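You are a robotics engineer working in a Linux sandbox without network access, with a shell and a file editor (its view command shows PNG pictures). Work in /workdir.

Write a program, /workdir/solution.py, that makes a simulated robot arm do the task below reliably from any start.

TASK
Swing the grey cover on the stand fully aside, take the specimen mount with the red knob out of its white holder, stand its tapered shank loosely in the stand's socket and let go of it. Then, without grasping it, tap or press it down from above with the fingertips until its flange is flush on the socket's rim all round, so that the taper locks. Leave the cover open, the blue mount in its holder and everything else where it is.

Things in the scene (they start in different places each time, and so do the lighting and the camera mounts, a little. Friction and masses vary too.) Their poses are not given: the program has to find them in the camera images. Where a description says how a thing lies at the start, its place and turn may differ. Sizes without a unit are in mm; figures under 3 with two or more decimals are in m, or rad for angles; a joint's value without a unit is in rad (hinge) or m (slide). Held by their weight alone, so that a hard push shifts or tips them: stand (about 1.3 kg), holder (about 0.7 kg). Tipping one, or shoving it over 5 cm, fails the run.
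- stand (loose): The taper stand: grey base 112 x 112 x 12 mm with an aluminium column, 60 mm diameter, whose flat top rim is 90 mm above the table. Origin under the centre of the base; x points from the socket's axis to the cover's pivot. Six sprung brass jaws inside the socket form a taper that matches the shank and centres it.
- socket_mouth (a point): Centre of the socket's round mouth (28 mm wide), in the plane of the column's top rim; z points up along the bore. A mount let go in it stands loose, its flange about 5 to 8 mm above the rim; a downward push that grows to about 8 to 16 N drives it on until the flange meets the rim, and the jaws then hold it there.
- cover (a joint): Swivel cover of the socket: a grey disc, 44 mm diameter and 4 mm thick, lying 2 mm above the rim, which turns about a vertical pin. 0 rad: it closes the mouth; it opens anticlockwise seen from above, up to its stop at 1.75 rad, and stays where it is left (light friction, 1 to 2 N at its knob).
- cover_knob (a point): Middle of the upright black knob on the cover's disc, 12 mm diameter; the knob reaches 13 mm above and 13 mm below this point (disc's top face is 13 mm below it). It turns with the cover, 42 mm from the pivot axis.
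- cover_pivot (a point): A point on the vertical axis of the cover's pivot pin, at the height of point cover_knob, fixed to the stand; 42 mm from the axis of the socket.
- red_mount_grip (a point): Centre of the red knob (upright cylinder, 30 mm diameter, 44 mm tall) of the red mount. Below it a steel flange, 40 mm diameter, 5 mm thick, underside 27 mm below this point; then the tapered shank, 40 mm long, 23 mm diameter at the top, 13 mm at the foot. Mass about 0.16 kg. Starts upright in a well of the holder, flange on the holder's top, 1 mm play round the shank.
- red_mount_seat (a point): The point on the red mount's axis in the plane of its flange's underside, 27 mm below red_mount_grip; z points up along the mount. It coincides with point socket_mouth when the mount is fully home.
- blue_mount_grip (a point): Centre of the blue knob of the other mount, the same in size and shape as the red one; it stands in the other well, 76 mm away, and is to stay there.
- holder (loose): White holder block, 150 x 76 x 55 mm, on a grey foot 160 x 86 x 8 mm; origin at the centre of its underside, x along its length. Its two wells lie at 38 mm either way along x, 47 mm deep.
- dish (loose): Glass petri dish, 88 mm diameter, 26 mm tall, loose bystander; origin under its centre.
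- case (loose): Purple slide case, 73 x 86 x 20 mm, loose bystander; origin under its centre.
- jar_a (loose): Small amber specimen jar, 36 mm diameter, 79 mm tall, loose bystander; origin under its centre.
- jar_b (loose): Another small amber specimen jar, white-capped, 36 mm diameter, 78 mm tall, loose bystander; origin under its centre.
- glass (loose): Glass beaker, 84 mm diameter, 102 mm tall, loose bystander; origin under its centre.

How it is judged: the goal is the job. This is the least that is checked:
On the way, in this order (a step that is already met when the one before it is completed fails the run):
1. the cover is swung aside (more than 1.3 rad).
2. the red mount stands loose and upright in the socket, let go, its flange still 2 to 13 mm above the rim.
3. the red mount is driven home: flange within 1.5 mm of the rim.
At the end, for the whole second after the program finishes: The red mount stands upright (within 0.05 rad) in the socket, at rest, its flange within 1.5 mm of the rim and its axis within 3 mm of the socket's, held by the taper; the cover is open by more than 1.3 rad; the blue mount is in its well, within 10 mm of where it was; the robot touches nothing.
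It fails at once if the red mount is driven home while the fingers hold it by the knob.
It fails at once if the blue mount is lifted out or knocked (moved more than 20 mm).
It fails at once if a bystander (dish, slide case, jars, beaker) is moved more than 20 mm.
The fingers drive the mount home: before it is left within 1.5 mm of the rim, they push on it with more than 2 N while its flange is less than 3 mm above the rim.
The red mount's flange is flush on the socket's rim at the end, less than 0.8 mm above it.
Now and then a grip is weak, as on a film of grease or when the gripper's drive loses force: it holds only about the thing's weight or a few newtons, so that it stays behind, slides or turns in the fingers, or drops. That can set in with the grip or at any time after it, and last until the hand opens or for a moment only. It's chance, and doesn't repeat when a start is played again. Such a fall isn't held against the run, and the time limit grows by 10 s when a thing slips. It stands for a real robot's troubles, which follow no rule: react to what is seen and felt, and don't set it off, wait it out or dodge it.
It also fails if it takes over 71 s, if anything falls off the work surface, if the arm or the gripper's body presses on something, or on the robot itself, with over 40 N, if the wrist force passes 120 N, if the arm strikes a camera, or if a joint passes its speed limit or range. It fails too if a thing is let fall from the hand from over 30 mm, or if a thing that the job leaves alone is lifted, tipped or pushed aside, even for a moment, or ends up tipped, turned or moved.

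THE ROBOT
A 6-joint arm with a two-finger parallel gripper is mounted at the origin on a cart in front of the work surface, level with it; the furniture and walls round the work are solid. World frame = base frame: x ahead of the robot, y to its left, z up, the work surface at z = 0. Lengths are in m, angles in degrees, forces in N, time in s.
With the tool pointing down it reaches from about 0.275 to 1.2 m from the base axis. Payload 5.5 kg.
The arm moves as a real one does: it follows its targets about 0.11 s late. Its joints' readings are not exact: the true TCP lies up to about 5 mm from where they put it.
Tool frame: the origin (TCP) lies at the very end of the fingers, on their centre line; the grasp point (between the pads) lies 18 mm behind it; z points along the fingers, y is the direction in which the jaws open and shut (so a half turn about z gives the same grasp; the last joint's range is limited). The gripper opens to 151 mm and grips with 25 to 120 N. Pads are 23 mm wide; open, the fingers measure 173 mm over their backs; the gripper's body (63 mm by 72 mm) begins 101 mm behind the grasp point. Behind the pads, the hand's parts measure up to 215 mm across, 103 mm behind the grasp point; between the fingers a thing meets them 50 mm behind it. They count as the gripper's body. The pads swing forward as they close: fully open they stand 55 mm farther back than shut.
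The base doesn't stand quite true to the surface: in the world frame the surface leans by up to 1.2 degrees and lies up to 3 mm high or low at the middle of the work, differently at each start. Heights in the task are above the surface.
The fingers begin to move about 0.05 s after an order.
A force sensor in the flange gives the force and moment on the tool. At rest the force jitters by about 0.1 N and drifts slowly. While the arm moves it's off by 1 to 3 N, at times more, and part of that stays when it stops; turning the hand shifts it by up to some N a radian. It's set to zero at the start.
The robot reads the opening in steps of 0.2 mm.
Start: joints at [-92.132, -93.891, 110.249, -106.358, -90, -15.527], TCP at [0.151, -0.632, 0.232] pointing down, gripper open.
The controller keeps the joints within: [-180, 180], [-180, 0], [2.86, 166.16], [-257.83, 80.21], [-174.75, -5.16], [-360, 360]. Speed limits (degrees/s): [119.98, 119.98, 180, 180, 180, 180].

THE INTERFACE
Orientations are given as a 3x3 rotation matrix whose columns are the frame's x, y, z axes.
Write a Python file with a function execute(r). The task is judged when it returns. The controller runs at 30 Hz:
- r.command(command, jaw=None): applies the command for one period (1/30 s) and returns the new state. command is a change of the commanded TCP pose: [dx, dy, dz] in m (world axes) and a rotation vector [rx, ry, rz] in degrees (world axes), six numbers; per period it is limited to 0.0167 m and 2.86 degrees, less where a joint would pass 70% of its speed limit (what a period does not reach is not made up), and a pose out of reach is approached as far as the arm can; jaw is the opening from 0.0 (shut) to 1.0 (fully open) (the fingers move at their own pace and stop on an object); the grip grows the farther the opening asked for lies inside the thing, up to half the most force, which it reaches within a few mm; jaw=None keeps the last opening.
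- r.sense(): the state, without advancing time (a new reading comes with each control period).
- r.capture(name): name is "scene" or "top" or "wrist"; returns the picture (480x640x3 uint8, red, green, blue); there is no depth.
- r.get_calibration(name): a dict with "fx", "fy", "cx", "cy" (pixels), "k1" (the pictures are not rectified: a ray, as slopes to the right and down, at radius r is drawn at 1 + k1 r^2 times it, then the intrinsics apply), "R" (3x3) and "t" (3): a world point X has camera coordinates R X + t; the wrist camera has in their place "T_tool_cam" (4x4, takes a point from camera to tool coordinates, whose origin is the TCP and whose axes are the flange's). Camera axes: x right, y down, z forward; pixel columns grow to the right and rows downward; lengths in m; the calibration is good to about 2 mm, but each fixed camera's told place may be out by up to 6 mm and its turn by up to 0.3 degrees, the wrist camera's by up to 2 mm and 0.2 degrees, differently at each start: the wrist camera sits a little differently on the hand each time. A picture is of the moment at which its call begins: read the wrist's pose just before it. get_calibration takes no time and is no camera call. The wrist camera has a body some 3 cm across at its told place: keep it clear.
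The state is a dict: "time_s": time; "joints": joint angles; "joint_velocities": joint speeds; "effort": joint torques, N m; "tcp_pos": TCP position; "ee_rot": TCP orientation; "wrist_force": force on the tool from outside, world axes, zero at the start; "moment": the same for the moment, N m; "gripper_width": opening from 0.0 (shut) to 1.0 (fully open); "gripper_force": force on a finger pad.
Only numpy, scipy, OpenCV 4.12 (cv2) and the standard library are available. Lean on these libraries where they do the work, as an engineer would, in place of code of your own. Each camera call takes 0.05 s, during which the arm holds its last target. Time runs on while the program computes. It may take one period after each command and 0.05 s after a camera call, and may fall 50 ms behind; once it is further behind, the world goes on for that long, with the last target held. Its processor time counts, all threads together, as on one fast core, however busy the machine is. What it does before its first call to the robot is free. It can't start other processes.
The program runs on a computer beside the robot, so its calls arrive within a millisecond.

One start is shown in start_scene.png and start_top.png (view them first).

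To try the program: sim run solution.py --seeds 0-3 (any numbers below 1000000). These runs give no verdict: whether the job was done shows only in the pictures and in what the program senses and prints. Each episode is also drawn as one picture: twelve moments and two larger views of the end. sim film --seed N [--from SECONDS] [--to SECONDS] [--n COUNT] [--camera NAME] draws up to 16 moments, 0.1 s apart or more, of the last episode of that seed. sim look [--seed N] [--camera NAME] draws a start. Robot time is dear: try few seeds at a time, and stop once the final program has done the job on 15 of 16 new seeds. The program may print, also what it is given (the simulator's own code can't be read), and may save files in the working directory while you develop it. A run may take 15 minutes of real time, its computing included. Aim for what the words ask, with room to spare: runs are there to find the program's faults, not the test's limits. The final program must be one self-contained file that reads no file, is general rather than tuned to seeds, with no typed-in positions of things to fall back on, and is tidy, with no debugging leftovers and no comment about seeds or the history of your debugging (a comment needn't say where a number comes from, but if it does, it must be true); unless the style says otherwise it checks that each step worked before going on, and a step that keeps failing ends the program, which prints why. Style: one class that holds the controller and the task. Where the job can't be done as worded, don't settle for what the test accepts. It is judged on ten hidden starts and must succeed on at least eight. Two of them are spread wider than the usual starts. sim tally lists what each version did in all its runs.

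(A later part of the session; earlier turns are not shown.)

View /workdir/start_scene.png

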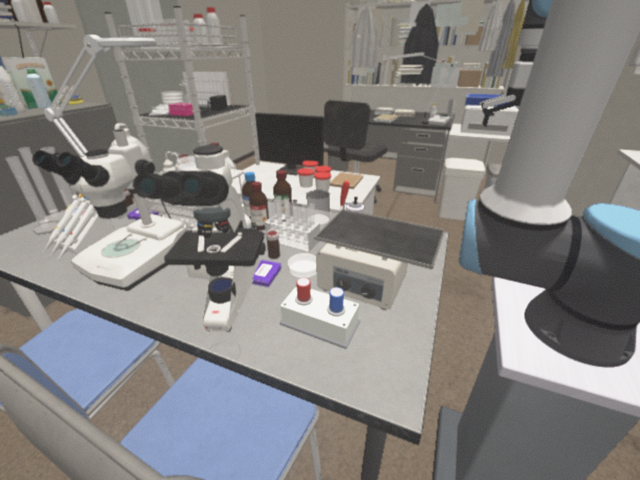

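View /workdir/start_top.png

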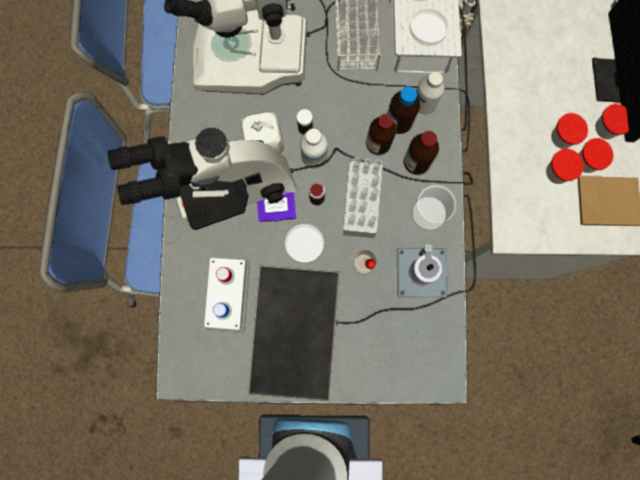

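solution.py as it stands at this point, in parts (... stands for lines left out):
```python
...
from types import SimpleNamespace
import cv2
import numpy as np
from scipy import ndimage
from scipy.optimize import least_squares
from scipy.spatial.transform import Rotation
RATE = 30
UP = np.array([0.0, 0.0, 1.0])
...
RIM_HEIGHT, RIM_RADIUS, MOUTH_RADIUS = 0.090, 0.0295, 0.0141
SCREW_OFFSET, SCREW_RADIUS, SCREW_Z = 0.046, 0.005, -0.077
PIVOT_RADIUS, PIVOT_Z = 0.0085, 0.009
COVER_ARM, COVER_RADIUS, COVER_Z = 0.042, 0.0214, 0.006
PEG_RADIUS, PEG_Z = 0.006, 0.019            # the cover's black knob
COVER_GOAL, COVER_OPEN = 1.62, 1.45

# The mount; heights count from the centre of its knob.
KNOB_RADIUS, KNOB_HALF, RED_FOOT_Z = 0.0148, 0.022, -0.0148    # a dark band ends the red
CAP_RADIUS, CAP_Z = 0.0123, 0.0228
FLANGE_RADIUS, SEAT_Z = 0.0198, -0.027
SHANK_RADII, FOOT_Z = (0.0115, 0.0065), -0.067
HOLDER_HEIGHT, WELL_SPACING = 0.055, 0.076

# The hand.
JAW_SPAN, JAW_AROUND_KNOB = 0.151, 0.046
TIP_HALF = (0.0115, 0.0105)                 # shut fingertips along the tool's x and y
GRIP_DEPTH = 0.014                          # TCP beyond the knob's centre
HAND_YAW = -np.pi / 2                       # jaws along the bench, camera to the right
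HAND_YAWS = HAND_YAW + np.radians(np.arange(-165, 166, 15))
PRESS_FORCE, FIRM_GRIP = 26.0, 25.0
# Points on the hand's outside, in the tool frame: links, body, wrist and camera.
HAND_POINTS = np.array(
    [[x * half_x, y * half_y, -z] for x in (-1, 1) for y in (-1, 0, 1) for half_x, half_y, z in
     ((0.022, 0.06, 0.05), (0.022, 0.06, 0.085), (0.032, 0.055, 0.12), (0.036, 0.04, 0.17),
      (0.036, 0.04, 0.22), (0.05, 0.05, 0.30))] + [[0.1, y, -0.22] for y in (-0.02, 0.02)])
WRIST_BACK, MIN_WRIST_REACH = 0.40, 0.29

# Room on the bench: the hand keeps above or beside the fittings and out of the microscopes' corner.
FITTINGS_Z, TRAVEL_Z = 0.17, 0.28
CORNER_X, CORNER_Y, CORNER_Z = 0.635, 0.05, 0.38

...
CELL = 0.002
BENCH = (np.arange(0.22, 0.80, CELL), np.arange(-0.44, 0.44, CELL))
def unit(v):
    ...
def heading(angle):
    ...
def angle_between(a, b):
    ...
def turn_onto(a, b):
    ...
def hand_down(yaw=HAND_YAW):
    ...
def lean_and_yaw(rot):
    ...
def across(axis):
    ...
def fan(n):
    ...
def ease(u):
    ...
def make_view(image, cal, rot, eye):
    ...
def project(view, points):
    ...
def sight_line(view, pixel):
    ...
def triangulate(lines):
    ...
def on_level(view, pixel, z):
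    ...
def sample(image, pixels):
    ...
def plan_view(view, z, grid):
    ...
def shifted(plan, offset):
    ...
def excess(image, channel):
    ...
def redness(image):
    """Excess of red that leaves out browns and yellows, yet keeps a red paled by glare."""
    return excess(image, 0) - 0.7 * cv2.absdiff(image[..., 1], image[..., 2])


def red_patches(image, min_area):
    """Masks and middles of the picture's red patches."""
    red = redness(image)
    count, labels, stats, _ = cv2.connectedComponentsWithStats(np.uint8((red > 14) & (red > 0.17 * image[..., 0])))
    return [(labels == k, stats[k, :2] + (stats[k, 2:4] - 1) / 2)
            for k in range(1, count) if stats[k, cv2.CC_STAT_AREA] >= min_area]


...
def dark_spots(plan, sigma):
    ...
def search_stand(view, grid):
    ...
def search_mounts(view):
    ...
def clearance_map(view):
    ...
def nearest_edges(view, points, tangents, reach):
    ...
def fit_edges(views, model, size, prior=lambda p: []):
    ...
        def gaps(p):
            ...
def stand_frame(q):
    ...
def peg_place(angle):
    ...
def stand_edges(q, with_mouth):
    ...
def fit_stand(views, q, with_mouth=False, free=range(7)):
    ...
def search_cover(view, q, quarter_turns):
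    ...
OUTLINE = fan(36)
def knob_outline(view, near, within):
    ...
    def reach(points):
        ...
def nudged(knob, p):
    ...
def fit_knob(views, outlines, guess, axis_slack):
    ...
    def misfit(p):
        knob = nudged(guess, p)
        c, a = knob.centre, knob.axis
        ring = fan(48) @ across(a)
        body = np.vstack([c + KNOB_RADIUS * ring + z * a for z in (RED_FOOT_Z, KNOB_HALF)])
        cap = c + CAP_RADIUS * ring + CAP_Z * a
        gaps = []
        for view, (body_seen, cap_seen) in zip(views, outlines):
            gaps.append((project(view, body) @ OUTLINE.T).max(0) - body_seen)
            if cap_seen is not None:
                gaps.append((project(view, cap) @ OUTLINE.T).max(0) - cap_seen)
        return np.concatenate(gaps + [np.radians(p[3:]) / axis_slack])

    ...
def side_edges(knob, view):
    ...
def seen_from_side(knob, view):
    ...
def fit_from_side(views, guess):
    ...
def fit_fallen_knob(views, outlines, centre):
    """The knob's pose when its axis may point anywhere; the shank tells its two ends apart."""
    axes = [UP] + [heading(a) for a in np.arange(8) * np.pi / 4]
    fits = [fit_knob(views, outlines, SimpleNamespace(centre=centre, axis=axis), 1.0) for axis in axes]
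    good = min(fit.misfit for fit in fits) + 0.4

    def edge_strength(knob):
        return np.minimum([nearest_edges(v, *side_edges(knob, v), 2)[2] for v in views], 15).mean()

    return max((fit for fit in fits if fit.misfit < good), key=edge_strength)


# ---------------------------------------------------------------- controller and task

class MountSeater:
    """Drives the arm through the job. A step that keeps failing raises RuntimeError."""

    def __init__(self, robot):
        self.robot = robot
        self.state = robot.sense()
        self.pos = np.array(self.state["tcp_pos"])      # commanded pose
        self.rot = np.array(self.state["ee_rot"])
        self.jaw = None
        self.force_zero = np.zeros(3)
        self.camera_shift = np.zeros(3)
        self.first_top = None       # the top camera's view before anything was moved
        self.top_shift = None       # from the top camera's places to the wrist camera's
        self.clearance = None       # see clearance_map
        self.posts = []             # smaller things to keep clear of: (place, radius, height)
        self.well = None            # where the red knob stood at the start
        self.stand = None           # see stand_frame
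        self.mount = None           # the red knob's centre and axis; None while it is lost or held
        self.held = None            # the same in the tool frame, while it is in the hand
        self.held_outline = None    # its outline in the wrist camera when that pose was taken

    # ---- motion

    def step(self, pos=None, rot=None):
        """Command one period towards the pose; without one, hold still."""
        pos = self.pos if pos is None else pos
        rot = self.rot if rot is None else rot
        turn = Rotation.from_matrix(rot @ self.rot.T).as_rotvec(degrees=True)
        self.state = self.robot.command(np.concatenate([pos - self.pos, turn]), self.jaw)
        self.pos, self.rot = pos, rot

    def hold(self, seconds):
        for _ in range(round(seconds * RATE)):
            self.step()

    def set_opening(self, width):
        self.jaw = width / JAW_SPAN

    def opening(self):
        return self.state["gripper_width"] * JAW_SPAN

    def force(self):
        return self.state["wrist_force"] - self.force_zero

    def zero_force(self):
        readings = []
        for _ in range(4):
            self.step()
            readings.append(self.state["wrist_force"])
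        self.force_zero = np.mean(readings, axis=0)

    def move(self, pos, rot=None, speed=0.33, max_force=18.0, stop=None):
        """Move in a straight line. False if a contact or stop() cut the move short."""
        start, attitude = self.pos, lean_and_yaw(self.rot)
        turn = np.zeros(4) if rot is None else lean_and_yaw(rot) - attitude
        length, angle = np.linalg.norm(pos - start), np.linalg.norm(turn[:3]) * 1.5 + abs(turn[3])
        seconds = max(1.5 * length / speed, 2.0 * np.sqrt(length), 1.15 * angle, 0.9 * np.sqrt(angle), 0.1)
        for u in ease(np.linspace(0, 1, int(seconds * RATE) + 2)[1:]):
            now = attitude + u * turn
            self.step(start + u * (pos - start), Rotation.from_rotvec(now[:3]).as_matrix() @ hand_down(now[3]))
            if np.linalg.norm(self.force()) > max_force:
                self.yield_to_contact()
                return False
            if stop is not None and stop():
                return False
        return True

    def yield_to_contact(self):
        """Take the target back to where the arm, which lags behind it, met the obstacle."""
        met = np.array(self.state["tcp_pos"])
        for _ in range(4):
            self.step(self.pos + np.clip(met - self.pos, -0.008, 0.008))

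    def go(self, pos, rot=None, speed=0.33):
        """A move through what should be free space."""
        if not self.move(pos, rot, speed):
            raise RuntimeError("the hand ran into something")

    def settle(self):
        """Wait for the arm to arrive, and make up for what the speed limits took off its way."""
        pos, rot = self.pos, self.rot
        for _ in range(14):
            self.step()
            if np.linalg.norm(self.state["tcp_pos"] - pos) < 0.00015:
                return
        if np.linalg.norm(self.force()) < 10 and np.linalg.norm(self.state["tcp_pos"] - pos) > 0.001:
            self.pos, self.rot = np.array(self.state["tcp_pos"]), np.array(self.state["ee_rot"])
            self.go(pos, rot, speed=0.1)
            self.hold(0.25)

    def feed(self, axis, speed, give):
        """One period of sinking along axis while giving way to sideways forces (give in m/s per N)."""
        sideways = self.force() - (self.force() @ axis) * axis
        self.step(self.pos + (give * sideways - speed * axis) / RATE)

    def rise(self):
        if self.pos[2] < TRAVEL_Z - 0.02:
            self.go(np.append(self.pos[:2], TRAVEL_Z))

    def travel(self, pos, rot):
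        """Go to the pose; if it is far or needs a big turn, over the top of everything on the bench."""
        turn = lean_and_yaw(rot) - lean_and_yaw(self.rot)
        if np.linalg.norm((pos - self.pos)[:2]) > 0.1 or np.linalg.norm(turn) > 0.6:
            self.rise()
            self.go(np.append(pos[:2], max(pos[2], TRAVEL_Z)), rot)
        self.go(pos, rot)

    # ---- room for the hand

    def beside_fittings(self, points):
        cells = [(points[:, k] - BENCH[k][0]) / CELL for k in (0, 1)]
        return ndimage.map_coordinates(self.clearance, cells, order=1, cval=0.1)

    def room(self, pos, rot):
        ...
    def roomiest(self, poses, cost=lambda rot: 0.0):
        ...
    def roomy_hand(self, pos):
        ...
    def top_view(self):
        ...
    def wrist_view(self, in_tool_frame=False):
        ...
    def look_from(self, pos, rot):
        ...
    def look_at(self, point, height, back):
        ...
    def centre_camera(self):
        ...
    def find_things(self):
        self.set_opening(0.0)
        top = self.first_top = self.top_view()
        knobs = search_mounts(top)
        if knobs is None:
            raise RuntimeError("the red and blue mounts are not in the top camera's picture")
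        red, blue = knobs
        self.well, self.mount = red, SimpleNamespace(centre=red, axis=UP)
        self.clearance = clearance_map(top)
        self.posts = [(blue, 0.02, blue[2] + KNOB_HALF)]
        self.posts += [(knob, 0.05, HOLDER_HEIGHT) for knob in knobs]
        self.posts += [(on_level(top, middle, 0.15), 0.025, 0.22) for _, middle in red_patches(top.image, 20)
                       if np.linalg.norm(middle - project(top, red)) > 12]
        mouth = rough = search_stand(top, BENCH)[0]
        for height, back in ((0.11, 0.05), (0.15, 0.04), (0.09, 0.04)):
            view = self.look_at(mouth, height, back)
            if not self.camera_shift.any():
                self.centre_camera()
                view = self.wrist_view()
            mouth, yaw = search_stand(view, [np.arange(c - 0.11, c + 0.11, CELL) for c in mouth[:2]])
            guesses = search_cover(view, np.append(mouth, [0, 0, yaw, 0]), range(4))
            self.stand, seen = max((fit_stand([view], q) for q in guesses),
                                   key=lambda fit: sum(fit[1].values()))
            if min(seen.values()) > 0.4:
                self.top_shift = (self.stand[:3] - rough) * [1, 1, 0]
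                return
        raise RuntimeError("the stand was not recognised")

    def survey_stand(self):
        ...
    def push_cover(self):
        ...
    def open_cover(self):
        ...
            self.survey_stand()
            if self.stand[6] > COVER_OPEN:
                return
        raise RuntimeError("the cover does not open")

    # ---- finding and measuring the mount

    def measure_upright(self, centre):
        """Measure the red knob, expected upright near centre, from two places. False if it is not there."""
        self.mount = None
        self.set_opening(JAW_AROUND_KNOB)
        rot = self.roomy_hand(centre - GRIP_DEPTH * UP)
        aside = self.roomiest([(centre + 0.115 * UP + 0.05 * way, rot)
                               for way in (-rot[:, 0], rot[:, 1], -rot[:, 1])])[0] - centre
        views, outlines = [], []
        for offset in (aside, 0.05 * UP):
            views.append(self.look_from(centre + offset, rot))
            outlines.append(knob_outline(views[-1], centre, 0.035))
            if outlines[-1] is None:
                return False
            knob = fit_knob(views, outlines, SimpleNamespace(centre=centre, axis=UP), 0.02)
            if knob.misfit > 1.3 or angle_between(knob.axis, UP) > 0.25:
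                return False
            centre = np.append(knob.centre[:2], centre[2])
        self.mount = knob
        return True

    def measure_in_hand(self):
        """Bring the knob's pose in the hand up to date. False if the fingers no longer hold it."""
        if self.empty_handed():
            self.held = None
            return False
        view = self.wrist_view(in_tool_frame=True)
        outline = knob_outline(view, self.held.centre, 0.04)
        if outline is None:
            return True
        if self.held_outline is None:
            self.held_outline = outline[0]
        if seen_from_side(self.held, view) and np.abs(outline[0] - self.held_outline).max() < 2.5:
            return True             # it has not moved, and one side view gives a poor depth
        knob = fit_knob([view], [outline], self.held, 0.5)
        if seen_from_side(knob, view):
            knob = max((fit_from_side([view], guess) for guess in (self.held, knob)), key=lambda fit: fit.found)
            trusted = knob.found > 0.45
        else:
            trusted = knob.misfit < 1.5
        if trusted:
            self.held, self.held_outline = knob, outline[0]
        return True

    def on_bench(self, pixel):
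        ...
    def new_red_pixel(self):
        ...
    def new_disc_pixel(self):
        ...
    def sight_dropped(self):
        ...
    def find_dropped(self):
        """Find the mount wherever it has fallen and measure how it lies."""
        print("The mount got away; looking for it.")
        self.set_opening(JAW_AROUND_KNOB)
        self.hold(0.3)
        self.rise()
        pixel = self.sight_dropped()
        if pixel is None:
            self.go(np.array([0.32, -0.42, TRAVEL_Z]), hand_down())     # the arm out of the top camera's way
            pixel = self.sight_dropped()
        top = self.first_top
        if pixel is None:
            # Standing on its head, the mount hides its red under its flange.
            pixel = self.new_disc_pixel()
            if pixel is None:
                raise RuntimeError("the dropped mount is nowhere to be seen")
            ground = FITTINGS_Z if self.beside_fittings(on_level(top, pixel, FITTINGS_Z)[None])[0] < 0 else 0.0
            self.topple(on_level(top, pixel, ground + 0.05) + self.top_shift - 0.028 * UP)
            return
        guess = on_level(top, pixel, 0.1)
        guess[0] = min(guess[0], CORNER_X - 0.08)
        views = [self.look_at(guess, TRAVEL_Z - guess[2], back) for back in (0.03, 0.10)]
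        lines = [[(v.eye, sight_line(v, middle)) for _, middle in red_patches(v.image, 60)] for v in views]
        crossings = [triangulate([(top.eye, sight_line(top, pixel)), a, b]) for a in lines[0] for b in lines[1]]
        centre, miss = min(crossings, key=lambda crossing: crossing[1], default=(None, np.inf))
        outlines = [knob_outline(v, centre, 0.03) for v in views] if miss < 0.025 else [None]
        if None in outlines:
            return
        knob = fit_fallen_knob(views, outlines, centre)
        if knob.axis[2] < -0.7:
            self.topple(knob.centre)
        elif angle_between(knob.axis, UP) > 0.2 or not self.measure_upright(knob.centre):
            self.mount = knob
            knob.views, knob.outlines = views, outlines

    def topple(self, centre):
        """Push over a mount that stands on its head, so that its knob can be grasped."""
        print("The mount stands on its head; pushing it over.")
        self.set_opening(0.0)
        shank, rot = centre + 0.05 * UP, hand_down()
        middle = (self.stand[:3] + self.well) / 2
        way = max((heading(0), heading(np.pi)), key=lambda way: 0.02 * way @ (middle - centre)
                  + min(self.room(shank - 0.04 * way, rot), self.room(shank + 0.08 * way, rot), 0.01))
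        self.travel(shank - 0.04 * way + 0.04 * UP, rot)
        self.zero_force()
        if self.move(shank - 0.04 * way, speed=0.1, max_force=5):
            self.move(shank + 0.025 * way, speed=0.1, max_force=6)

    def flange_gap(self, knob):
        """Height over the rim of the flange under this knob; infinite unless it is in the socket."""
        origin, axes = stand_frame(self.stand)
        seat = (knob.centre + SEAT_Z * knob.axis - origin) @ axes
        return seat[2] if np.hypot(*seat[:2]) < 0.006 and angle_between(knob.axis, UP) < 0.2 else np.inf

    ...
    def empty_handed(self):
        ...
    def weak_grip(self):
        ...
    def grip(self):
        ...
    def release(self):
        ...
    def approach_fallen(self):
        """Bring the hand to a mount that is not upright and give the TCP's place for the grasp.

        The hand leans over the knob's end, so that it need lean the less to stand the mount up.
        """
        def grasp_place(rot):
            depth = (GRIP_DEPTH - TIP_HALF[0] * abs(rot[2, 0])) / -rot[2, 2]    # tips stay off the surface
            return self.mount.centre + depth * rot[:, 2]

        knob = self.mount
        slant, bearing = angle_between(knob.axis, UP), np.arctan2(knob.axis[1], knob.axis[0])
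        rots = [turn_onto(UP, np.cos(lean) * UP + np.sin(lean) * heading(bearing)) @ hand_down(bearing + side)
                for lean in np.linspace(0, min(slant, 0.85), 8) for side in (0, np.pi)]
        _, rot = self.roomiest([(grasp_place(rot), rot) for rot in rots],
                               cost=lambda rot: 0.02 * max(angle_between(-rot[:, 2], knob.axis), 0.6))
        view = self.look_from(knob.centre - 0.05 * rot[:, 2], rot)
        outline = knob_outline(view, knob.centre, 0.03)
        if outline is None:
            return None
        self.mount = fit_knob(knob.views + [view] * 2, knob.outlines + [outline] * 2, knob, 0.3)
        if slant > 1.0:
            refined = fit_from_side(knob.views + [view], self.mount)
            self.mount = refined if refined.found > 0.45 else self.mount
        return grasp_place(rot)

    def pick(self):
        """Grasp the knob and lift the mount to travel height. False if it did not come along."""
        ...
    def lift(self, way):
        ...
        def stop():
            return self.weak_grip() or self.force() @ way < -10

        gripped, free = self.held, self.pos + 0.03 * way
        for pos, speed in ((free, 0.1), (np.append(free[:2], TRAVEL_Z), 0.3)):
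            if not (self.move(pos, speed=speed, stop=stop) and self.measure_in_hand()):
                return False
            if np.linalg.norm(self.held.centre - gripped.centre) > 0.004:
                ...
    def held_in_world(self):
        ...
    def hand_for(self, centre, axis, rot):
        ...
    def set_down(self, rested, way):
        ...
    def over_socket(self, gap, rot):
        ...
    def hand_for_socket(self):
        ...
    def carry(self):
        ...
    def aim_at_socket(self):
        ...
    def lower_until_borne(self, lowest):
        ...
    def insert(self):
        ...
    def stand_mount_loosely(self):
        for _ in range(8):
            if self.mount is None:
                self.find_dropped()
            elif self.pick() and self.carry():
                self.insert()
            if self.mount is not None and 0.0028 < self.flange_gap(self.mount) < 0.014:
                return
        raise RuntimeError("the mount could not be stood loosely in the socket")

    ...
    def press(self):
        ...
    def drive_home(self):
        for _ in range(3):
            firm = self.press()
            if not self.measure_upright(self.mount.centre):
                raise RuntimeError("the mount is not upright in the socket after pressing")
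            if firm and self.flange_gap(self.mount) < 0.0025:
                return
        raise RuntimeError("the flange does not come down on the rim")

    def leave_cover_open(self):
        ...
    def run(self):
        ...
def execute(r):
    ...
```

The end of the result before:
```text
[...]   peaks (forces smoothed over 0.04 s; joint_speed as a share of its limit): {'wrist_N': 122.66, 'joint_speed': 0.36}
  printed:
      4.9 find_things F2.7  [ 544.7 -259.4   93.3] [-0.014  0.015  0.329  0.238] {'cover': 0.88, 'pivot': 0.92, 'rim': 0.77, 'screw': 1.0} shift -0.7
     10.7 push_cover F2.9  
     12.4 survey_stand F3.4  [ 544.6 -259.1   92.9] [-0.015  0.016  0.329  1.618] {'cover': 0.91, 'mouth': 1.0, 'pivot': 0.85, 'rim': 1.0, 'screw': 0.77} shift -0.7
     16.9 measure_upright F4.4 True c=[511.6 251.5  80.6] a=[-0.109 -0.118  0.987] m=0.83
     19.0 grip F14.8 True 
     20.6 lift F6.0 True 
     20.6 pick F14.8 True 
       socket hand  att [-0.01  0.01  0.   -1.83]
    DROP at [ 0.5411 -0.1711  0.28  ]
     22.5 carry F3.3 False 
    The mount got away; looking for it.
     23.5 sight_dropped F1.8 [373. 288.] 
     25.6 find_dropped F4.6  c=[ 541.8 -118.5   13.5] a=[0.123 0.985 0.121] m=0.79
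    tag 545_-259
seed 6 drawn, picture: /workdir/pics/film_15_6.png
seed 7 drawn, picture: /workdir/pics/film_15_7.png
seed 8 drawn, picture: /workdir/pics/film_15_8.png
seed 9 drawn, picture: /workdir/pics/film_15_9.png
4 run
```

```bash
cd /workdir; for t in 467_223 432_-252 463_253 545_-259; do python3 - $t <<'E'
import pickle,sys,numpy as np
L,V,q=pickle.load(open(f'd/run_{sys.argv[1]}.pk','rb'))
for l in L[-3::2]: print(sys.argv[1],np.round(l[:10],3),np.round(l[12:18]),l[-1])
E
done; python3 - <<'E'
import pickle
from solution import *
L,V,q=pickle.load(open('d/run_545_-259.pk','rb'));T=V[0][3];V=[v[3] for v in V if v[0]!='top']
c=clearance_map(T);p=plan_view(T,.17,BENCH).astype(np.uint8)[...,::-1].copy();p[abs(c)<.0021]=(0,255,0)
a=cv2.resize(p[::-1,::-1],(640,422));a=np.vstack([a,np.zeros((58,640,3),np.uint8)])
out=[]
for i,(y,x) in ((5,(90,255)),(6,(160,255))):
    im=V[i].image;m=sum(b[0] for b in red_patches(im,50))
    out.append(np.vstack([im[y:y+120,x:x+160,::-1],np.dstack([m*255]*3)[y:y+120,x:x+160].astype(np.uint8)]))
b=cv2.resize(np.hstack(out),(640,480),interpolation=cv2.INTER_NEAREST)
L,V2,q=pickle.load(open('d/run_467_223.pk','rb'));V2=[v[3] for v in V2 if v[0]!='top']
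cv2.imwrite('m.png',np.vstack([np.hstack([a,b,V[-1].image[...,::-1]]),np.hstack([v.image[...,::-1] for v in V2[-3:]])]))
pickle.dump(V2[-3:],open('d/tmp.pk','wb'))
E
```

View /workdir/m.png

```text
467_223 [40.667  0.442 -0.103  0.167  0.442 -0.103  0.135 -1.954 -7.555 -0.36 ] [ -21.  -77.  104.  -71. -106.  165.] approach_fallen
467_223 [40.733  0.442 -0.103  0.146  0.442 -0.103  0.115 -3.    -7.543 -1.595] [ -21.  -76.  105.  -73. -106.  165.] approach_fallen
432_-252 [27.408  0.506 -0.101  0.13   0.506 -0.101  0.101 -0.048  3.133 -0.503] [ -28. -107.  133. -122.  -94.   30.] approach_fallen
432_-252 [27.475  0.506 -0.101  0.111  0.506 -0.101  0.085 -0.944  4.152 -0.774] [ -28. -106.  135. -125.  -94.   30.] approach_fallen
463_253 [28.825  0.492 -0.076  0.109  0.492 -0.076  0.102 -0.591  0.118  2.806] [ -29. -105.  133. -118.  -90.   61.] topple
463_253 [28.892  0.494 -0.077  0.106  0.492 -0.076  0.107  4.476  0.742 57.911] [ -29. -105.  133. -118.  -90.   61.] topple
545_-259 [27.25   0.542 -0.118  0.081  0.542 -0.118  0.066  1.329  1.951 -1.933] [ -31.  -97.  130. -123.  -90.   66.] approach_fallen
545_-259 [ 2.7317e+01  5.4300e-01 -1.1900e-01  7.2000e-02  5.4200e-01 -1.1800e-01
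  6.4000e-02 -4.3764e+01  3.1717e+01  1.3848e+02] [ -31.  -96.  130. -124.  -90.   66.] approach_fallen
```

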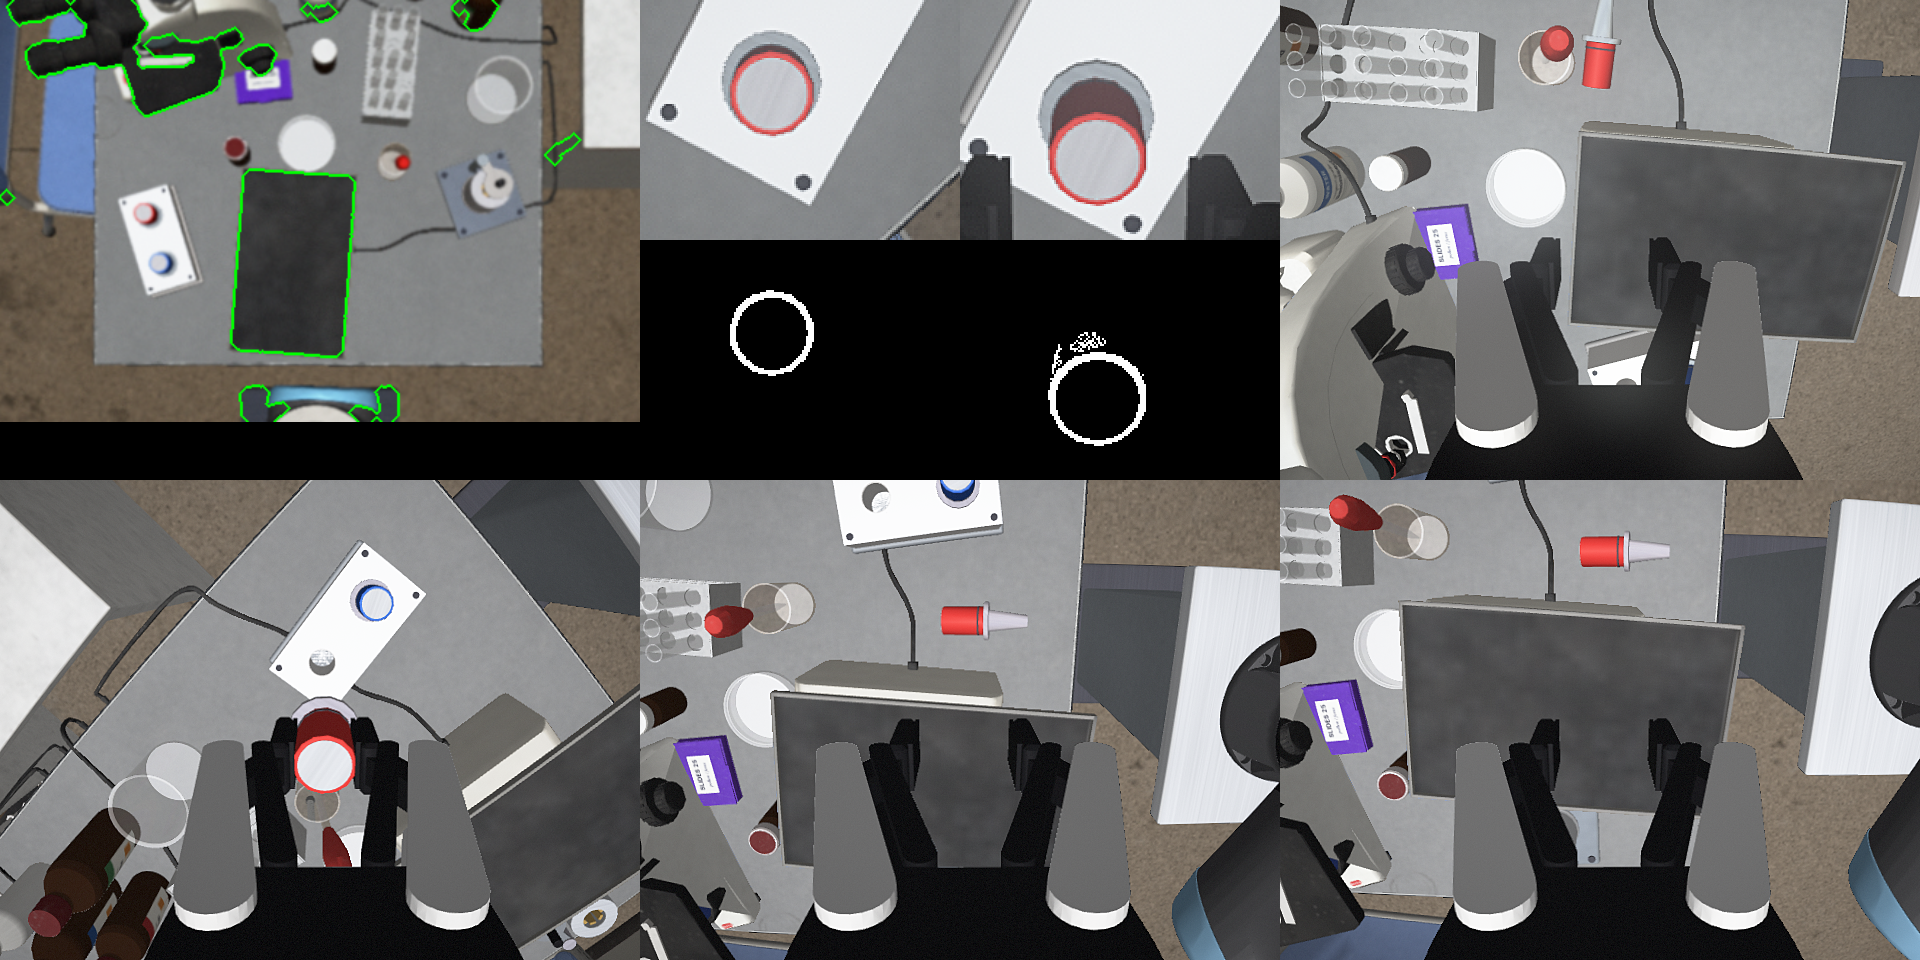

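```bash
cd /workdir; python3 - <<'E'
import pickle
from solution import *
L,V,q=pickle.load(open('d/run_545_-259.pk','rb'));V=[v[3] for v in V if v[0]!='top']
print(V[6].image[186:222,323].tolist());print(V[6].image[208,296:350:2].tolist())
print(V[8].image[215:260:2,320].tolist())
E
```

```text
[[235, 238, 240], [236, 238, 241], [243, 246, 248], [193, 198, 201], [106, 107, 110], [145, 152, 156], [171, 178, 185], [170, 178, 184], [166, 172, 179], [165, 171, 179], [168, 175, 182], [173, 184, 191], [161, 159, 163], [101, 94, 97], [91, 88, 96], [102, 84, 88], [101, 78, 81], [102, 80, 82], [101, 79, 82], [100, 79, 83], [101, 78, 83], [100, 78, 82], [100, 78, 81], [101, 78, 81], [100, 78, 82], [100, 80, 82], [100, 79, 80], [98, 76, 79], [98, 77, 80], [93, 76, 79], [189, 90, 91], [225, 100, 99], [229, 100, 100], [217, 89, 88], [197, 193, 199], [198, 206, 211]]
[[183, 188, 195], [165, 173, 180], [166, 173, 180], [168, 176, 182], [153, 160, 167], [88, 75, 80], [97, 75, 78], [96, 76, 78], [98, 76, 80], [98, 79, 80], [99, 79, 82], [102, 80, 83], [101, 79, 82], [100, 77, 80], [100, 79, 81], [100, 77, 81], [99, 76, 81], [101, 79, 82], [101, 80, 82], [102, 81, 85], [103, 82, 84], [100, 77, 80], [88, 84, 89], [166, 174, 181], [173, 179, 187], [172, 180, 187], [164, 172, 179]]
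[[169, 175, 182], [170, 178, 183], [173, 183, 191], [104, 94, 97], [91, 92, 99], [97, 72, 76], [96, 73, 76], [94, 70, 74], [96, 70, 74], [93, 69, 73], [97, 72, 73], [94, 68, 72], [94, 68, 71], [95, 68, 71], [91, 63, 66], [95, 68, 69], [89, 62, 63], [211, 89, 88], [224, 87, 88], [159, 150, 153], [195, 198, 203], [196, 197, 202], [194, 194, 199]]
```

```bash
cd /workdir; cat > p6.py <<'E'
s=open('solution.py').read()
def rep(a,b):
    global s
    assert s.count(a)==1,(s.count(a),a)
    s=s.replace(a,b)
def between(a,b,new):
    global s
    i=s.index(a);j=s.index(b,i);s=s[:i]+new+s[j:]
rep("""    return excess(image, 0) - 0.7 * cv2.absdiff(image[..., 1], image[..., 2])
""","""    r, g, b = np.moveaxis(image.astype(np.float32), 2, 0)
    return r - g - np.maximum(g - b, b - g - 8).clip(0)
""")
rep("leaves out browns and yellows,","leaves out browns, yellows and purples,")
rep("(red > 14) & (red > 0.17 * image[..., 0])","(red > 11) & (red > 0.12 * image[..., 0])")
rep("""            gaps.append((project(view, body) @ OUTLINE.T).max(0) - body_seen)
            if cap_seen is not None:
                gaps.append((project(view, cap) @ OUTLINE.T).max(0) - cap_seen)
""","""            gaps += [(project(view, points) @ OUTLINE.T).max(0) - seen
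                     for points, seen in zip((body, cap), outline) if seen is not None]
""")
rep("for view, (body_seen, cap_seen) in zip(views, outlines):","for view, outline in zip(views, outlines):")
between("        views, outlines = [], []\n        for offset","    def measure_in_hand",'''        guess = SimpleNamespace(centre=centre, axis=stand_frame(self.stand)[1][:, 2])
        views, caps = [], []
        for offset in (aside, 0.05 * UP):
            views.append(self.look_from(guess.centre + offset, rot))
            outline = knob_outline(views[-1], guess.centre, 0.035)
            if outline is None or outline[1] is None:
                return False
            caps.append((None, outline[1]))         # glare can pale the knob's side, but never hides its cap
            knob = fit_knob(views, caps, guess, 0.002)
            if knob.misfit > 1.3:
                return False
            guess.centre = np.append(knob.centre[:2], centre[2])
        self.mount = knob
        return True

''')
between("        if self.held_outline is None:\n","        knob = fit_knob([view], [outline], self.held, 0.5)",'''        if self.held_outline is None:
            self.held_outline = outline
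        part = 0 if seen_from_side(self.held, view) or outline[1] is None or self.held_outline[1] is None else 1
        if np.abs(outline[part] - self.held_outline[part]).max() < 2.0:
            return True             # it has not moved, and one view gives a poorer pose than the one known
''')
rep("self.held, self.held_outline = knob, outline[0]","self.held, self.held_outline = knob, outline")
rep("gripped.centre) > 0.004:","gripped.centre) > 0.003 or angle_between(self.held.axis, gripped.axis) > 0.1:")
# hand model with pads
rep("""# Points on the hand's outside, in the tool frame: links, body, wrist and camera.""","""# Points on the hand's outside, in the tool frame: fingers, links, body, wrist and camera.""")
rep("""     ((0.022, 0.06, 0.05), (0.022, 0.06, 0.085), (0.032, 0.055, 0.12), (0.036, 0.04, 0.17),
      (0.036, 0.04, 0.22), (0.05, 0.05, 0.30))]""","""     ((0.012, 0.036, 0.025), (0.022, 0.06, 0.05), (0.022, 0.06, 0.085), (0.032, 0.055, 0.12), (0.036, 0.04, 0.145),
      (0.036, 0.04, 0.17), (0.036, 0.04, 0.22), (0.05, 0.05, 0.30))]""")
between("        def grasp_place(rot):","        view = self.look_from(knob.centre - 0.05",'''        def grasp_place(rot):
            overhang = TIP_HALF[0] * abs(rot[2, 0]) + (JAW_AROUND_KNOB / 2 + 0.008) * abs(rot[2, 1])
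            depth = min((0.016 - overhang) / -rot[2, 2], GRIP_DEPTH)        # the tips stay off the surface
            return self.mount.centre + depth * rot[:, 2]

        def awkwardness(rot):
            return 0.012 * max(angle_between(-rot[:, 2], knob.axis), 0.6) + 0.02 * abs(rot[2, 1])

        knob = self.mount
        slant, bearing = angle_between(knob.axis, UP), np.arctan2(knob.axis[1], knob.axis[0])
        rots = [Rotation.from_rotvec(roll * knob.axis).as_matrix()
                @ Rotation.from_rotvec(lean * heading(bearing + np.pi / 2)).as_matrix() @ hand_down(bearing + side)
                for lean in np.linspace(0, min(slant, 0.85), 6) for side in (0, np.pi)
                for roll in (0, 0.2, -0.2, 0.4, -0.4)]
        poses = [(grasp_place(rot), rot) for rot in rots]
        poses = [(pos, rot) for pos, rot in poses if (pos - knob.centre) @ rot[:, 2] > 0.003
                 and min(self.room(pos, rot), self.room(knob.centre - 0.05 * rot[:, 2], rot)) > 0]
        if not poses:
            raise RuntimeError("the dropped mount lies where the hand has no room to grasp it")
        rot = self.roomiest(poses, awkwardness)[1]
        self.descend_to(knob.centre - 0.05 * rot[:, 2], rot)
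''')
rep("""        view = self.look_from(knob.centre - 0.05 * rot[:, 2], rot)
""","""        view = self.wrist_view()
""")
rep("    # ---- room for the hand",'''    def descend_to(self, pos, rot):
        """Go down among the things on the bench, slowly enough to stop at a touch."""
        self.rise()
        self.go(np.append(pos[:2], max(pos[2], TRAVEL_Z)), rot)
        self.settle()
        self.zero_force()
        if not self.move(pos, speed=0.14, max_force=7):
            self.go(self.pos + 0.02 * UP, speed=0.05)
            raise RuntimeError("something is in the hand's way to the dropped mount")
        self.settle()

    # ---- room for the hand''')
between("        shank, rot = centre + 0.05 * UP","    def flange_gap",'''        shank, middle = centre + 0.05 * UP, (self.stand[:3] + self.well) / 2
        pushes = [(way, turn_onto(UP, UP + lean * heading(np.pi / 2)) @ hand_down())
                  for way in (heading(0), heading(np.pi)) for lean in (0, 0.4, -0.4)]

        def room(push):
            return min(self.room(shank + reach * push[0], push[1]) for reach in (-0.04, 0.025))

        way, rot = max(pushes, key=lambda push: min(room(push), 0.015) + 0.02 * push[0] @ (middle - centre))
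        if room((way, rot)) < 0:
            raise RuntimeError("the dropped mount stands on its head where the hand has no room")
        self.descend_to(shank - 0.04 * way, rot)
        self.move(shank + 0.025 * way, speed=0.1, max_force=6)

''')
open('solution.py','w').write(s)
E
python3 p6.py; cat > t5.py <<'E'
import pickle,glob
from solution import *
np.set_printoptions(precision=1,suppress=True,linewidth=170)
for f in sorted(glob.glob('d/run_*.pk')):
    L,V,q=pickle.load(open(f,'rb'));V=[v[3] for v in V if v[0]=='measure_upright'];ax=stand_frame(q)[1][:,2];out=[]
    for i in range(0,len(V)-1,2):
        vs=V[i:i+2];p=min(red_patches(vs[1].image,100),key=lambda b:np.linalg.norm(b[1]-[320,220]))[1]
        c=on_level(vs[1],p,.082 if i==0 else .12);g=SimpleNamespace(centre=c,axis=ax)
        O=[knob_outline(v,c,.035) for v in vs]
        if any(o is None or o[1] is None for o in O): out.append('none');continue
        a=fit_knob(vs,O,g,.02);b=fit_knob(vs,[(None,o[1]) for o in O],g,.002);b1=fit_knob(vs[:1],[(None,O[0][1])],g,.002)
        out.append(f"{(b.centre-a.centre)*1e3} m{a.misfit:.2f} {b.misfit:.2f} 1v{(b1.centre-b.centre)[2]*1e3:.0f}"+(f" off{(b.centre+SEAT_Z*ax-q[:3])*1e3}" if i else ''))
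    print(f[6:-3],*out,sep=' | ')
E
python3 t5.py
```

```text
421_-151 | [ 0.  -0.3  0.5] m0.21 0.19 1v3 | [ 0.1 -0.1  0.3] m0.17 0.16 1v2 off[ 0.  -0.4  6.1] | [ 0.1 -0.1  0.2] m0.16 0.14 1v2 off[-0.1 -0.3  1.2]
432_-252 | [-0.4 -0.1  0.5] m0.31 0.26 1v2
457_-227 | [-0.2 -0.4  0.8] m0.34 0.27 1v4 | [-0.  -0.3  0.5] m0.21 0.20 1v3 off[-0.  -0.3  4.8] | [-0.1 -0.2  0.5] m0.20 0.19 1v3 off[-0.1 -0.3  1.2]
463_253 | [ 0.3 -0.1  0.6] m0.35 0.32 1v2
467_223 | [ 0.  -0.1  0.3] m0.27 0.26 1v0
470_184 | [ 0.1 -0.2  0.5] m0.19 0.11 1v-0 | [ 0.  -0.1  0.2] m0.22 0.24 1v2 off[-0.  -0.7  9.3] | [ 0.  -0.3  1.8] m1.09 0.96 1v4 off[ 0.4 -0.5  2.1]
501_186 | [ 0.1 -0.2  0.3] m0.25 0.21 1v1 | [ 0.  -0.2  0.3] m0.26 0.28 1v4 off[-0.  -0.2  7.4] | [-0.  -0.1  0.3] m0.27 0.28 1v5 off[-0.1 -0.3  0.8]
502_186 | [ 0.2 -0.1  0.3] m0.14 0.11 1v1 | [ 0.  -0.1  0.2] m0.28 0.31 1v5 off[-1.7 -0.7  7.1] | [ 0.  -0.2  0.3] m0.27 0.29 1v5 off[-1.8 -0.7  0.8]
518_-243 | [-0.  -0.3  0.8] m0.26 0.25 1v2 | [ 0.  -0.2  0.4] m0.23 0.22 1v3 off[-0.2 -0.5  5.9] | [ 0.1 -0.2  0.6] m0.22 0.20 1v2 off[-0.  -0.5  1.6]
541_197 | [ 0.1 -0.4  0.7] m0.19 0.11 1v2 | [ 0.  -0.3  0.5] m0.19 0.20 1v3 off[-0.1 -0.6  5. ] | [ 0.  -0.2  0.4] m0.18 0.17 1v3 off[-0.  -0.5  0.5]
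545_-259 | [-0.3 -0.4  0.3] m0.26 0.12 1v0
```

```bash
cd /workdir; sed -i 's/0.0123, 0.0228/0.0123, 0.0233/; s/0.0028 < self.flange_gap/0.0027 < self.flange_gap/; s/self.flange_gap(self.mount) < 0.0025/self.flange_gap(self.mount) < 0.0022/' solution.py; cat > hook_touch.py <<'E'
_press=Dev.press
def _p(s):
    i=len(LOG);r=_press(s);L=[l for l in LOG[i:]];k=max(range(len(L)),key=lambda j:L[j][9]);zmin=min(l[3] for l in L)
    first=next(l[3] for l in L if l[11]>.3 and l[10]<1 and l[3]<zmin+.012)
    s.go(np.append(s.pos[:2],zmin+.0025));s.settle();s.zero_force()
    while s.force()[2]<1.5 and s.pos[2]>zmin-.002: s.step(s.pos-UP*.002/30)
    print(f"   travel {1e3*(first-zmin):.1f} springback {1e3*(s.state['tcp_pos'][2]-zmin):.2f}");s.go(s.pos+.02*UP);return r
Dev.press=_p
E
cat solution.py devtail.py hook_touch.py > dev.py; sim run dev.py --seeds 10-17 | grep -v "measure_in_hand\|aim_at\|socket hand\|peaks\|drawn\|printed"
```

```text
seed 10: ran (40.73 s, 1.23 s of it while the program computed)
      6.7 find_things F2.5  [451.2 180.6  94.7] [ 0.007  0.007 -0.139  0.246] {'cover': 0.88, 'pivot': 1.0, 'rim': 0.79, 'screw': 1.0} shift 1.6
     12.4 push_cover F2.7  
     14.2 survey_stand F2.4  [451.  180.8  94.2] [ 0.006  0.008 -0.142  1.631] {'cover': 0.86, 'mouth': 1.0, 'pivot': 1.0, 'rim': 1.0, 'screw': 0.8} shift 1.6
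     18.0 measure_upright F4.1 True c=[ 437.6 -132.1   84.7] a=[ 0.008 -0.006  1.   ] m=0.35
     20.1 grip F16.0 True 
     21.6 lift F7.5 True 
     21.6 pick F16.0 True 
     23.7 carry F3.6 True 
     27.6 lower_until_borne F2.8  
     27.8 flange_gap F0.0 0.006954446807804972 
     30.6 measure_upright F4.1 True c=[451.4 180.4 127.9] a=[ 0.008 -0.006  1.   ] m=0.32
     30.6 insert F4.1  
     30.6 flange_gap F0.0 0.006707531895053118 
     34.6 press F26.2 True 
       travel 6.5 springback 0.35
     38.5 measure_upright F3.1 True c=[451.3 180.4 121.5] a=[ 0.008 -0.006  1.   ] m=0.32
     38.5 flange_gap F0.0 0.0003945304464890537 
     39.4 leave_cover_open F2.4  
    The mount is home and the cover is open.
    tag 451_181
seed 11: ran (46.98 s, 1.22 s of it while the program computed)
      6.9 find_things F2.6  [562.2 211.   85.5] [-0.009 -0.008 -0.232  0.181] {'cover': 0.82, 'pivot': 1.0, 'rim': 0.9, 'screw': 1.0} shift -0.6
     12.8 push_cover F3.5  
     14.5 survey_stand F2.9  [562.4 211.1  85. ] [-0.01  -0.007 -0.226  1.591] {'cover': 0.51, 'mouth': 1.0, 'pivot': 1.0, 'rim': 1.0, 'screw': 0.81} shift -0.6
     19.5 measure_upright F3.8 True c=[ 420.9 -288.9   79.7] a=[-0.007  0.01   1.   ] m=0.36
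     21.7 grip F15.7 True 
     23.2 lift F7.1 True 
     23.2 pick F15.7 True 
     27.0 carry F6.0 True 
     30.8 lower_until_borne F2.8  
     31.0 flange_gap F0.0 0.006851707445833464 
     33.9 measure_upright F2.9 True c=[562.9 210.1 117.7] a=[-0.007  0.01   1.   ] m=0.31
     33.9 insert F6.0  
     33.9 flange_gap F0.0 0.005726539908405046 
     38.0 press F25.9 True 
       travel 6.8 springback 0.39
     41.9 measure_upright F2.6 True c=[563.1 210.  111.4] a=[-0.007  0.01   1.   ] m=0.30
     41.9 flange_gap F0.0 -0.0005674992168681781 
     45.6 leave_cover_open F4.5  
    The mount is home and the cover is open.
    tag 564_210
seed 12: ran (43.67 s, 1.47 s of it while the program computed)
      5.3 find_things F2.8  [ 477.8 -245.7   93.7] [-0.014 -0.013 -0.12   0.312] {'cover': 0.93, 'pivot': 1.0, 'rim': 0.73, 'screw': 1.0} shift 0.5
     11.0 push_cover F2.3  
     12.8 survey_stand F2.5  [ 477.7 -245.5   93. ] [-0.014 -0.013 -0.12   1.623] {'cover': 0.89, 'mouth': 1.0, 'pivot': 1.0, 'rim': 1.0, 'screw': 0.78} shift 0.5
     17.1 measure_upright F3.7 True c=[413.7 227.1  78.8] a=[-0.013  0.014  1.   ] m=0.23
     19.2 grip F18.8 True 
     20.8 lift F9.1 True 
     20.8 pick F18.8 True 
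     23.6 carry F4.3 True 
     27.6 lower_until_borne F2.1  
     27.8 flange_gap F0.0 0.006011893253035061 
     30.5 measure_upright F3.4 True c=[ 475.7 -243.3  126.1] a=[-0.013  0.014  1.   ] m=0.22
     30.5 insert F4.8  
     30.5 flange_gap F0.0 0.006125686606303378 
     34.8 press F27.0 True 
       travel 6.4 springback 0.38
     38.7 measure_upright F2.0 True c=[ 475.9 -243.5  119.6] a=[-0.013  0.014  1.   ] m=0.21
     38.7 flange_gap F0.0 -0.000465333672540502 
     42.3 leave_cover_open F4.2  
    The mount is home and the cover is open.
    tag 476_-244
seed 13: ran (42.84 s, 0.97 s of it while the program computed)
      4.6 find_things F2.8  [ 429.6 -274.9   92.8] [-0.003  0.014 -0.059  0.045] {'cover': 0.88, 'pivot': 1.0, 'rim': 0.94, 'screw': 1.0} shift -0.9
     10.6 push_cover F3.7  
     12.3 survey_stand F3.2  [ 429.6 -274.8   92.5] [-0.002  0.015 -0.058  1.614] {'cover': 0.82, 'mouth': 1.0, 'pivot': 1.0, 'rim': 1.0, 'screw': 0.77} shift -0.9
     16.9 measure_upright F5.4 True c=[505.2 225.6  86.5] a=[0.015 0.002 1.   ] m=0.09
     18.9 grip F15.0 True 
     20.5 lift F6.2 True 
     20.5 pick F15.0 True 
     23.4 carry F4.5 True 
     27.4 lower_until_borne F2.5  
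     27.5 flange_gap F0.0 0.006927468944661665 
     30.5 measure_upright F4.2 True c=[ 430.9 -274.9  126.7] a=[0.015 0.002 1.   ] m=0.33
     30.5 insert F4.2  
     30.5 flange_gap F0.0 0.007126430925691031 
     35.0 press F26.4 True 
       travel 6.7 springback 0.41
     39.1 measure_upright F3.4 True c=[ 430.8 -275.   120. ] a=[0.015 0.002 1.   ] m=0.31
     39.1 flange_gap F0.0 0.0004948120648313955 
     41.5 leave_cover_open F3.4  
    The mount is home and the cover is open.
    tag 430_-275
seed 14: ran (41.94 s, 1.01 s of it while the program computed)
      4.9 find_things F2.7  [ 459.  -205.7   90.7] [-0.012 -0.009  0.392  0.208] {'cover': 0.82, 'pivot': 1.0, 'rim': 0.88, 'screw': 1.0} shift -0.1
     10.7 push_cover F2.8  
     12.4 survey_stand F2.1  [ 458.5 -205.4   90.7] [-0.013 -0.011  0.389  1.632] {'cover': 0.86, 'mouth': 1.0, 'pivot': 1.0, 'rim': 0.99, 'screw': 0.77} shift -0.1
     16.4 measure_upright F2.9 True c=[477.9 207.   78.5] a=[-0.011  0.013  1.   ] m=0.15
     18.6 grip F18.4 True 
     20.2 lift F8.0 True 
     20.2 pick F18.4 True 
     22.7 carry F3.8 True 
     26.6 lower_until_borne F1.9  
     26.7 flange_gap F0.0 0.005521392974200678 
     29.6 measure_upright F3.0 True c=[ 458.4 -205.   123.1] a=[-0.011  0.013  1.   ] m=0.18
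     29.6 insert F3.4  
     29.6 flange_gap F0.0 0.005373532983199662 
     33.7 press F27.3 True 
       travel 6.7 springback 0.42
     37.6 measure_upright F2.4 True c=[ 458.4 -205.1  116.7] a=[-0.011  0.013  1.   ] m=0.16
     37.6 flange_gap F0.0 -0.0010555295573214459 
     40.5 leave_cover_open F2.7  
    The mount is home and the cover is open.
    tag 458_-206
seed 15: ran (46.0 s, 0.67 s of it while the program computed)
      6.6 find_things F2.5  [440.7 262.6  92.4] [ 0.016 -0.008 -0.221  0.064] {'cover': 0.85, 'pivot': 1.0, 'rim': 0.94, 'screw': 1.0} shift 2.1
     12.5 push_cover F2.4  
     14.2 survey_stand F3.0  [440.5 262.5  91.6] [ 0.018 -0.008 -0.221  1.633] {'cover': 0.91, 'mouth': 1.0, 'pivot': 0.94, 'rim': 1.0, 'screw': 0.78} shift 2.1
     19.3 measure_upright F4.5 True c=[ 608.3 -260.9   75.7] a=[-0.008 -0.018  1.   ] m=0.21
     21.5 grip F13.9 True 
     23.1 lift F5.9 True 
     23.1 pick F13.9 True 
     26.2 carry F4.7 True 
     30.2 lower_until_borne F2.6  
     30.4 flange_gap F0.0 0.006209753235722322 
     33.1 measure_upright F3.8 True c=[439.8 262.5 124.2] a=[-0.008 -0.018  1.   ] m=0.23
     33.1 insert F4.4  
     33.1 flange_gap F0.0 0.0055238314364078585 
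     37.3 press F27.3 True 
       travel 6.4 springback 0.42
     41.1 measure_upright F3.0 True c=[439.9 262.7 117.4] a=[-0.008 -0.018  1.   ] m=0.23
     41.1 flange_gap F0.0 -0.0012617268883999828 
     44.7 leave_cover_open F5.7  
    The mount is home and the cover is open.
    tag 440_263
seed 16: ran (41.33 s, 0.96 s of it while the program computed)
      5.0 find_things F3.2  [ 574.5 -269.7   96.5] [-0.012  0.004  0.007  0.068] {'cover': 0.7, 'pivot': 1.0, 'rim': 0.94, 'screw': 1.0} shift 0.4
     11.0 push_cover F2.8  
     12.8 survey_stand F2.7  [ 574.6 -269.4   96. ] [-0.013  0.006  0.007  1.612] {'cover': 0.9, 'mouth': 1.0, 'pivot': 1.0, 'rim': 1.0, 'screw': 0.77} shift 0.4
     17.4 measure_upright F4.0 True c=[500.9 242.7  82.4] a=[0.006 0.013 1.   ] m=0.12
     19.5 grip F14.1 True 
     21.0 lift F5.8 True 
     21.0 pick F14.1 True 
     24.0 carry F4.9 True 
     27.9 lower_until_borne F1.2  
     28.0 flange_gap F0.0 0.005171831307900103 
     30.9 measure_upright F3.5 True c=[ 574.6 -269.3  128.9] a=[0.006 0.013 1.   ] m=0.12
     30.9 insert F4.9  
     30.9 flange_gap F0.0 0.005926813210956331 
     35.2 press F25.1 True 
       travel 6.3 springback 0.43
     39.2 measure_upright F2.3 True c=[ 574.5 -269.4  123.1] a=[0.006 0.013 1.   ] m=0.12
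     39.2 flange_gap F0.0 5.685410551245069e-05 
     40.0 leave_cover_open F1.7  
    The mount is home and the cover is open.
    tag 574_-270
seed 17: ran (44.26 s, 0.69 s of it while the program computed)
      6.7 find_things F2.9  [513.  256.1  96.4] [ 0.015 -0.007  0.022  0.197] {'cover': 0.88, 'pivot': 1.0, 'rim': 0.94, 'screw': 1.0} shift 0.5
     12.4 push_cover F2.6  
     14.1 survey_stand F2.1  [513.  256.3  95.4] [ 0.014 -0.005  0.021  1.612] {'cover': 0.9, 'mouth': 1.0, 'pivot': 1.0, 'rim': 0.99, 'screw': 0.77} shift 0.5
     18.8 measure_upright F3.6 True c=[ 443.3 -205.3   81.5] a=[-0.005 -0.014  1.   ] m=0.29
     20.9 grip F14.9 True 
     22.5 lift F6.7 True 
     22.5 pick F14.9 True 
     25.3 carry F4.2 True 
     29.0 lower_until_borne F2.2  
     29.2 flange_gap F0.0 0.008358110573551153 
     32.1 measure_upright F3.1 True c=[514.5 255.7 130.4] a=[-0.005 -0.014  1.   ] m=0.15
     32.1 insert F4.1  
     32.1 flange_gap F0.0 0.007996187974546652 
     36.6 press F25.5 True 
       travel 6.3 springback 0.39
     40.6 measure_upright F2.3 True c=[514.5 255.9 124.1] a=[-0.005 -0.014  1.   ] m=0.14
     40.6 flange_gap F0.0 0.0017379754286911686 
     42.9 leave_cover_open F3.9  
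    The mount is home and the cover is open.
    tag 514_256
8 run
```

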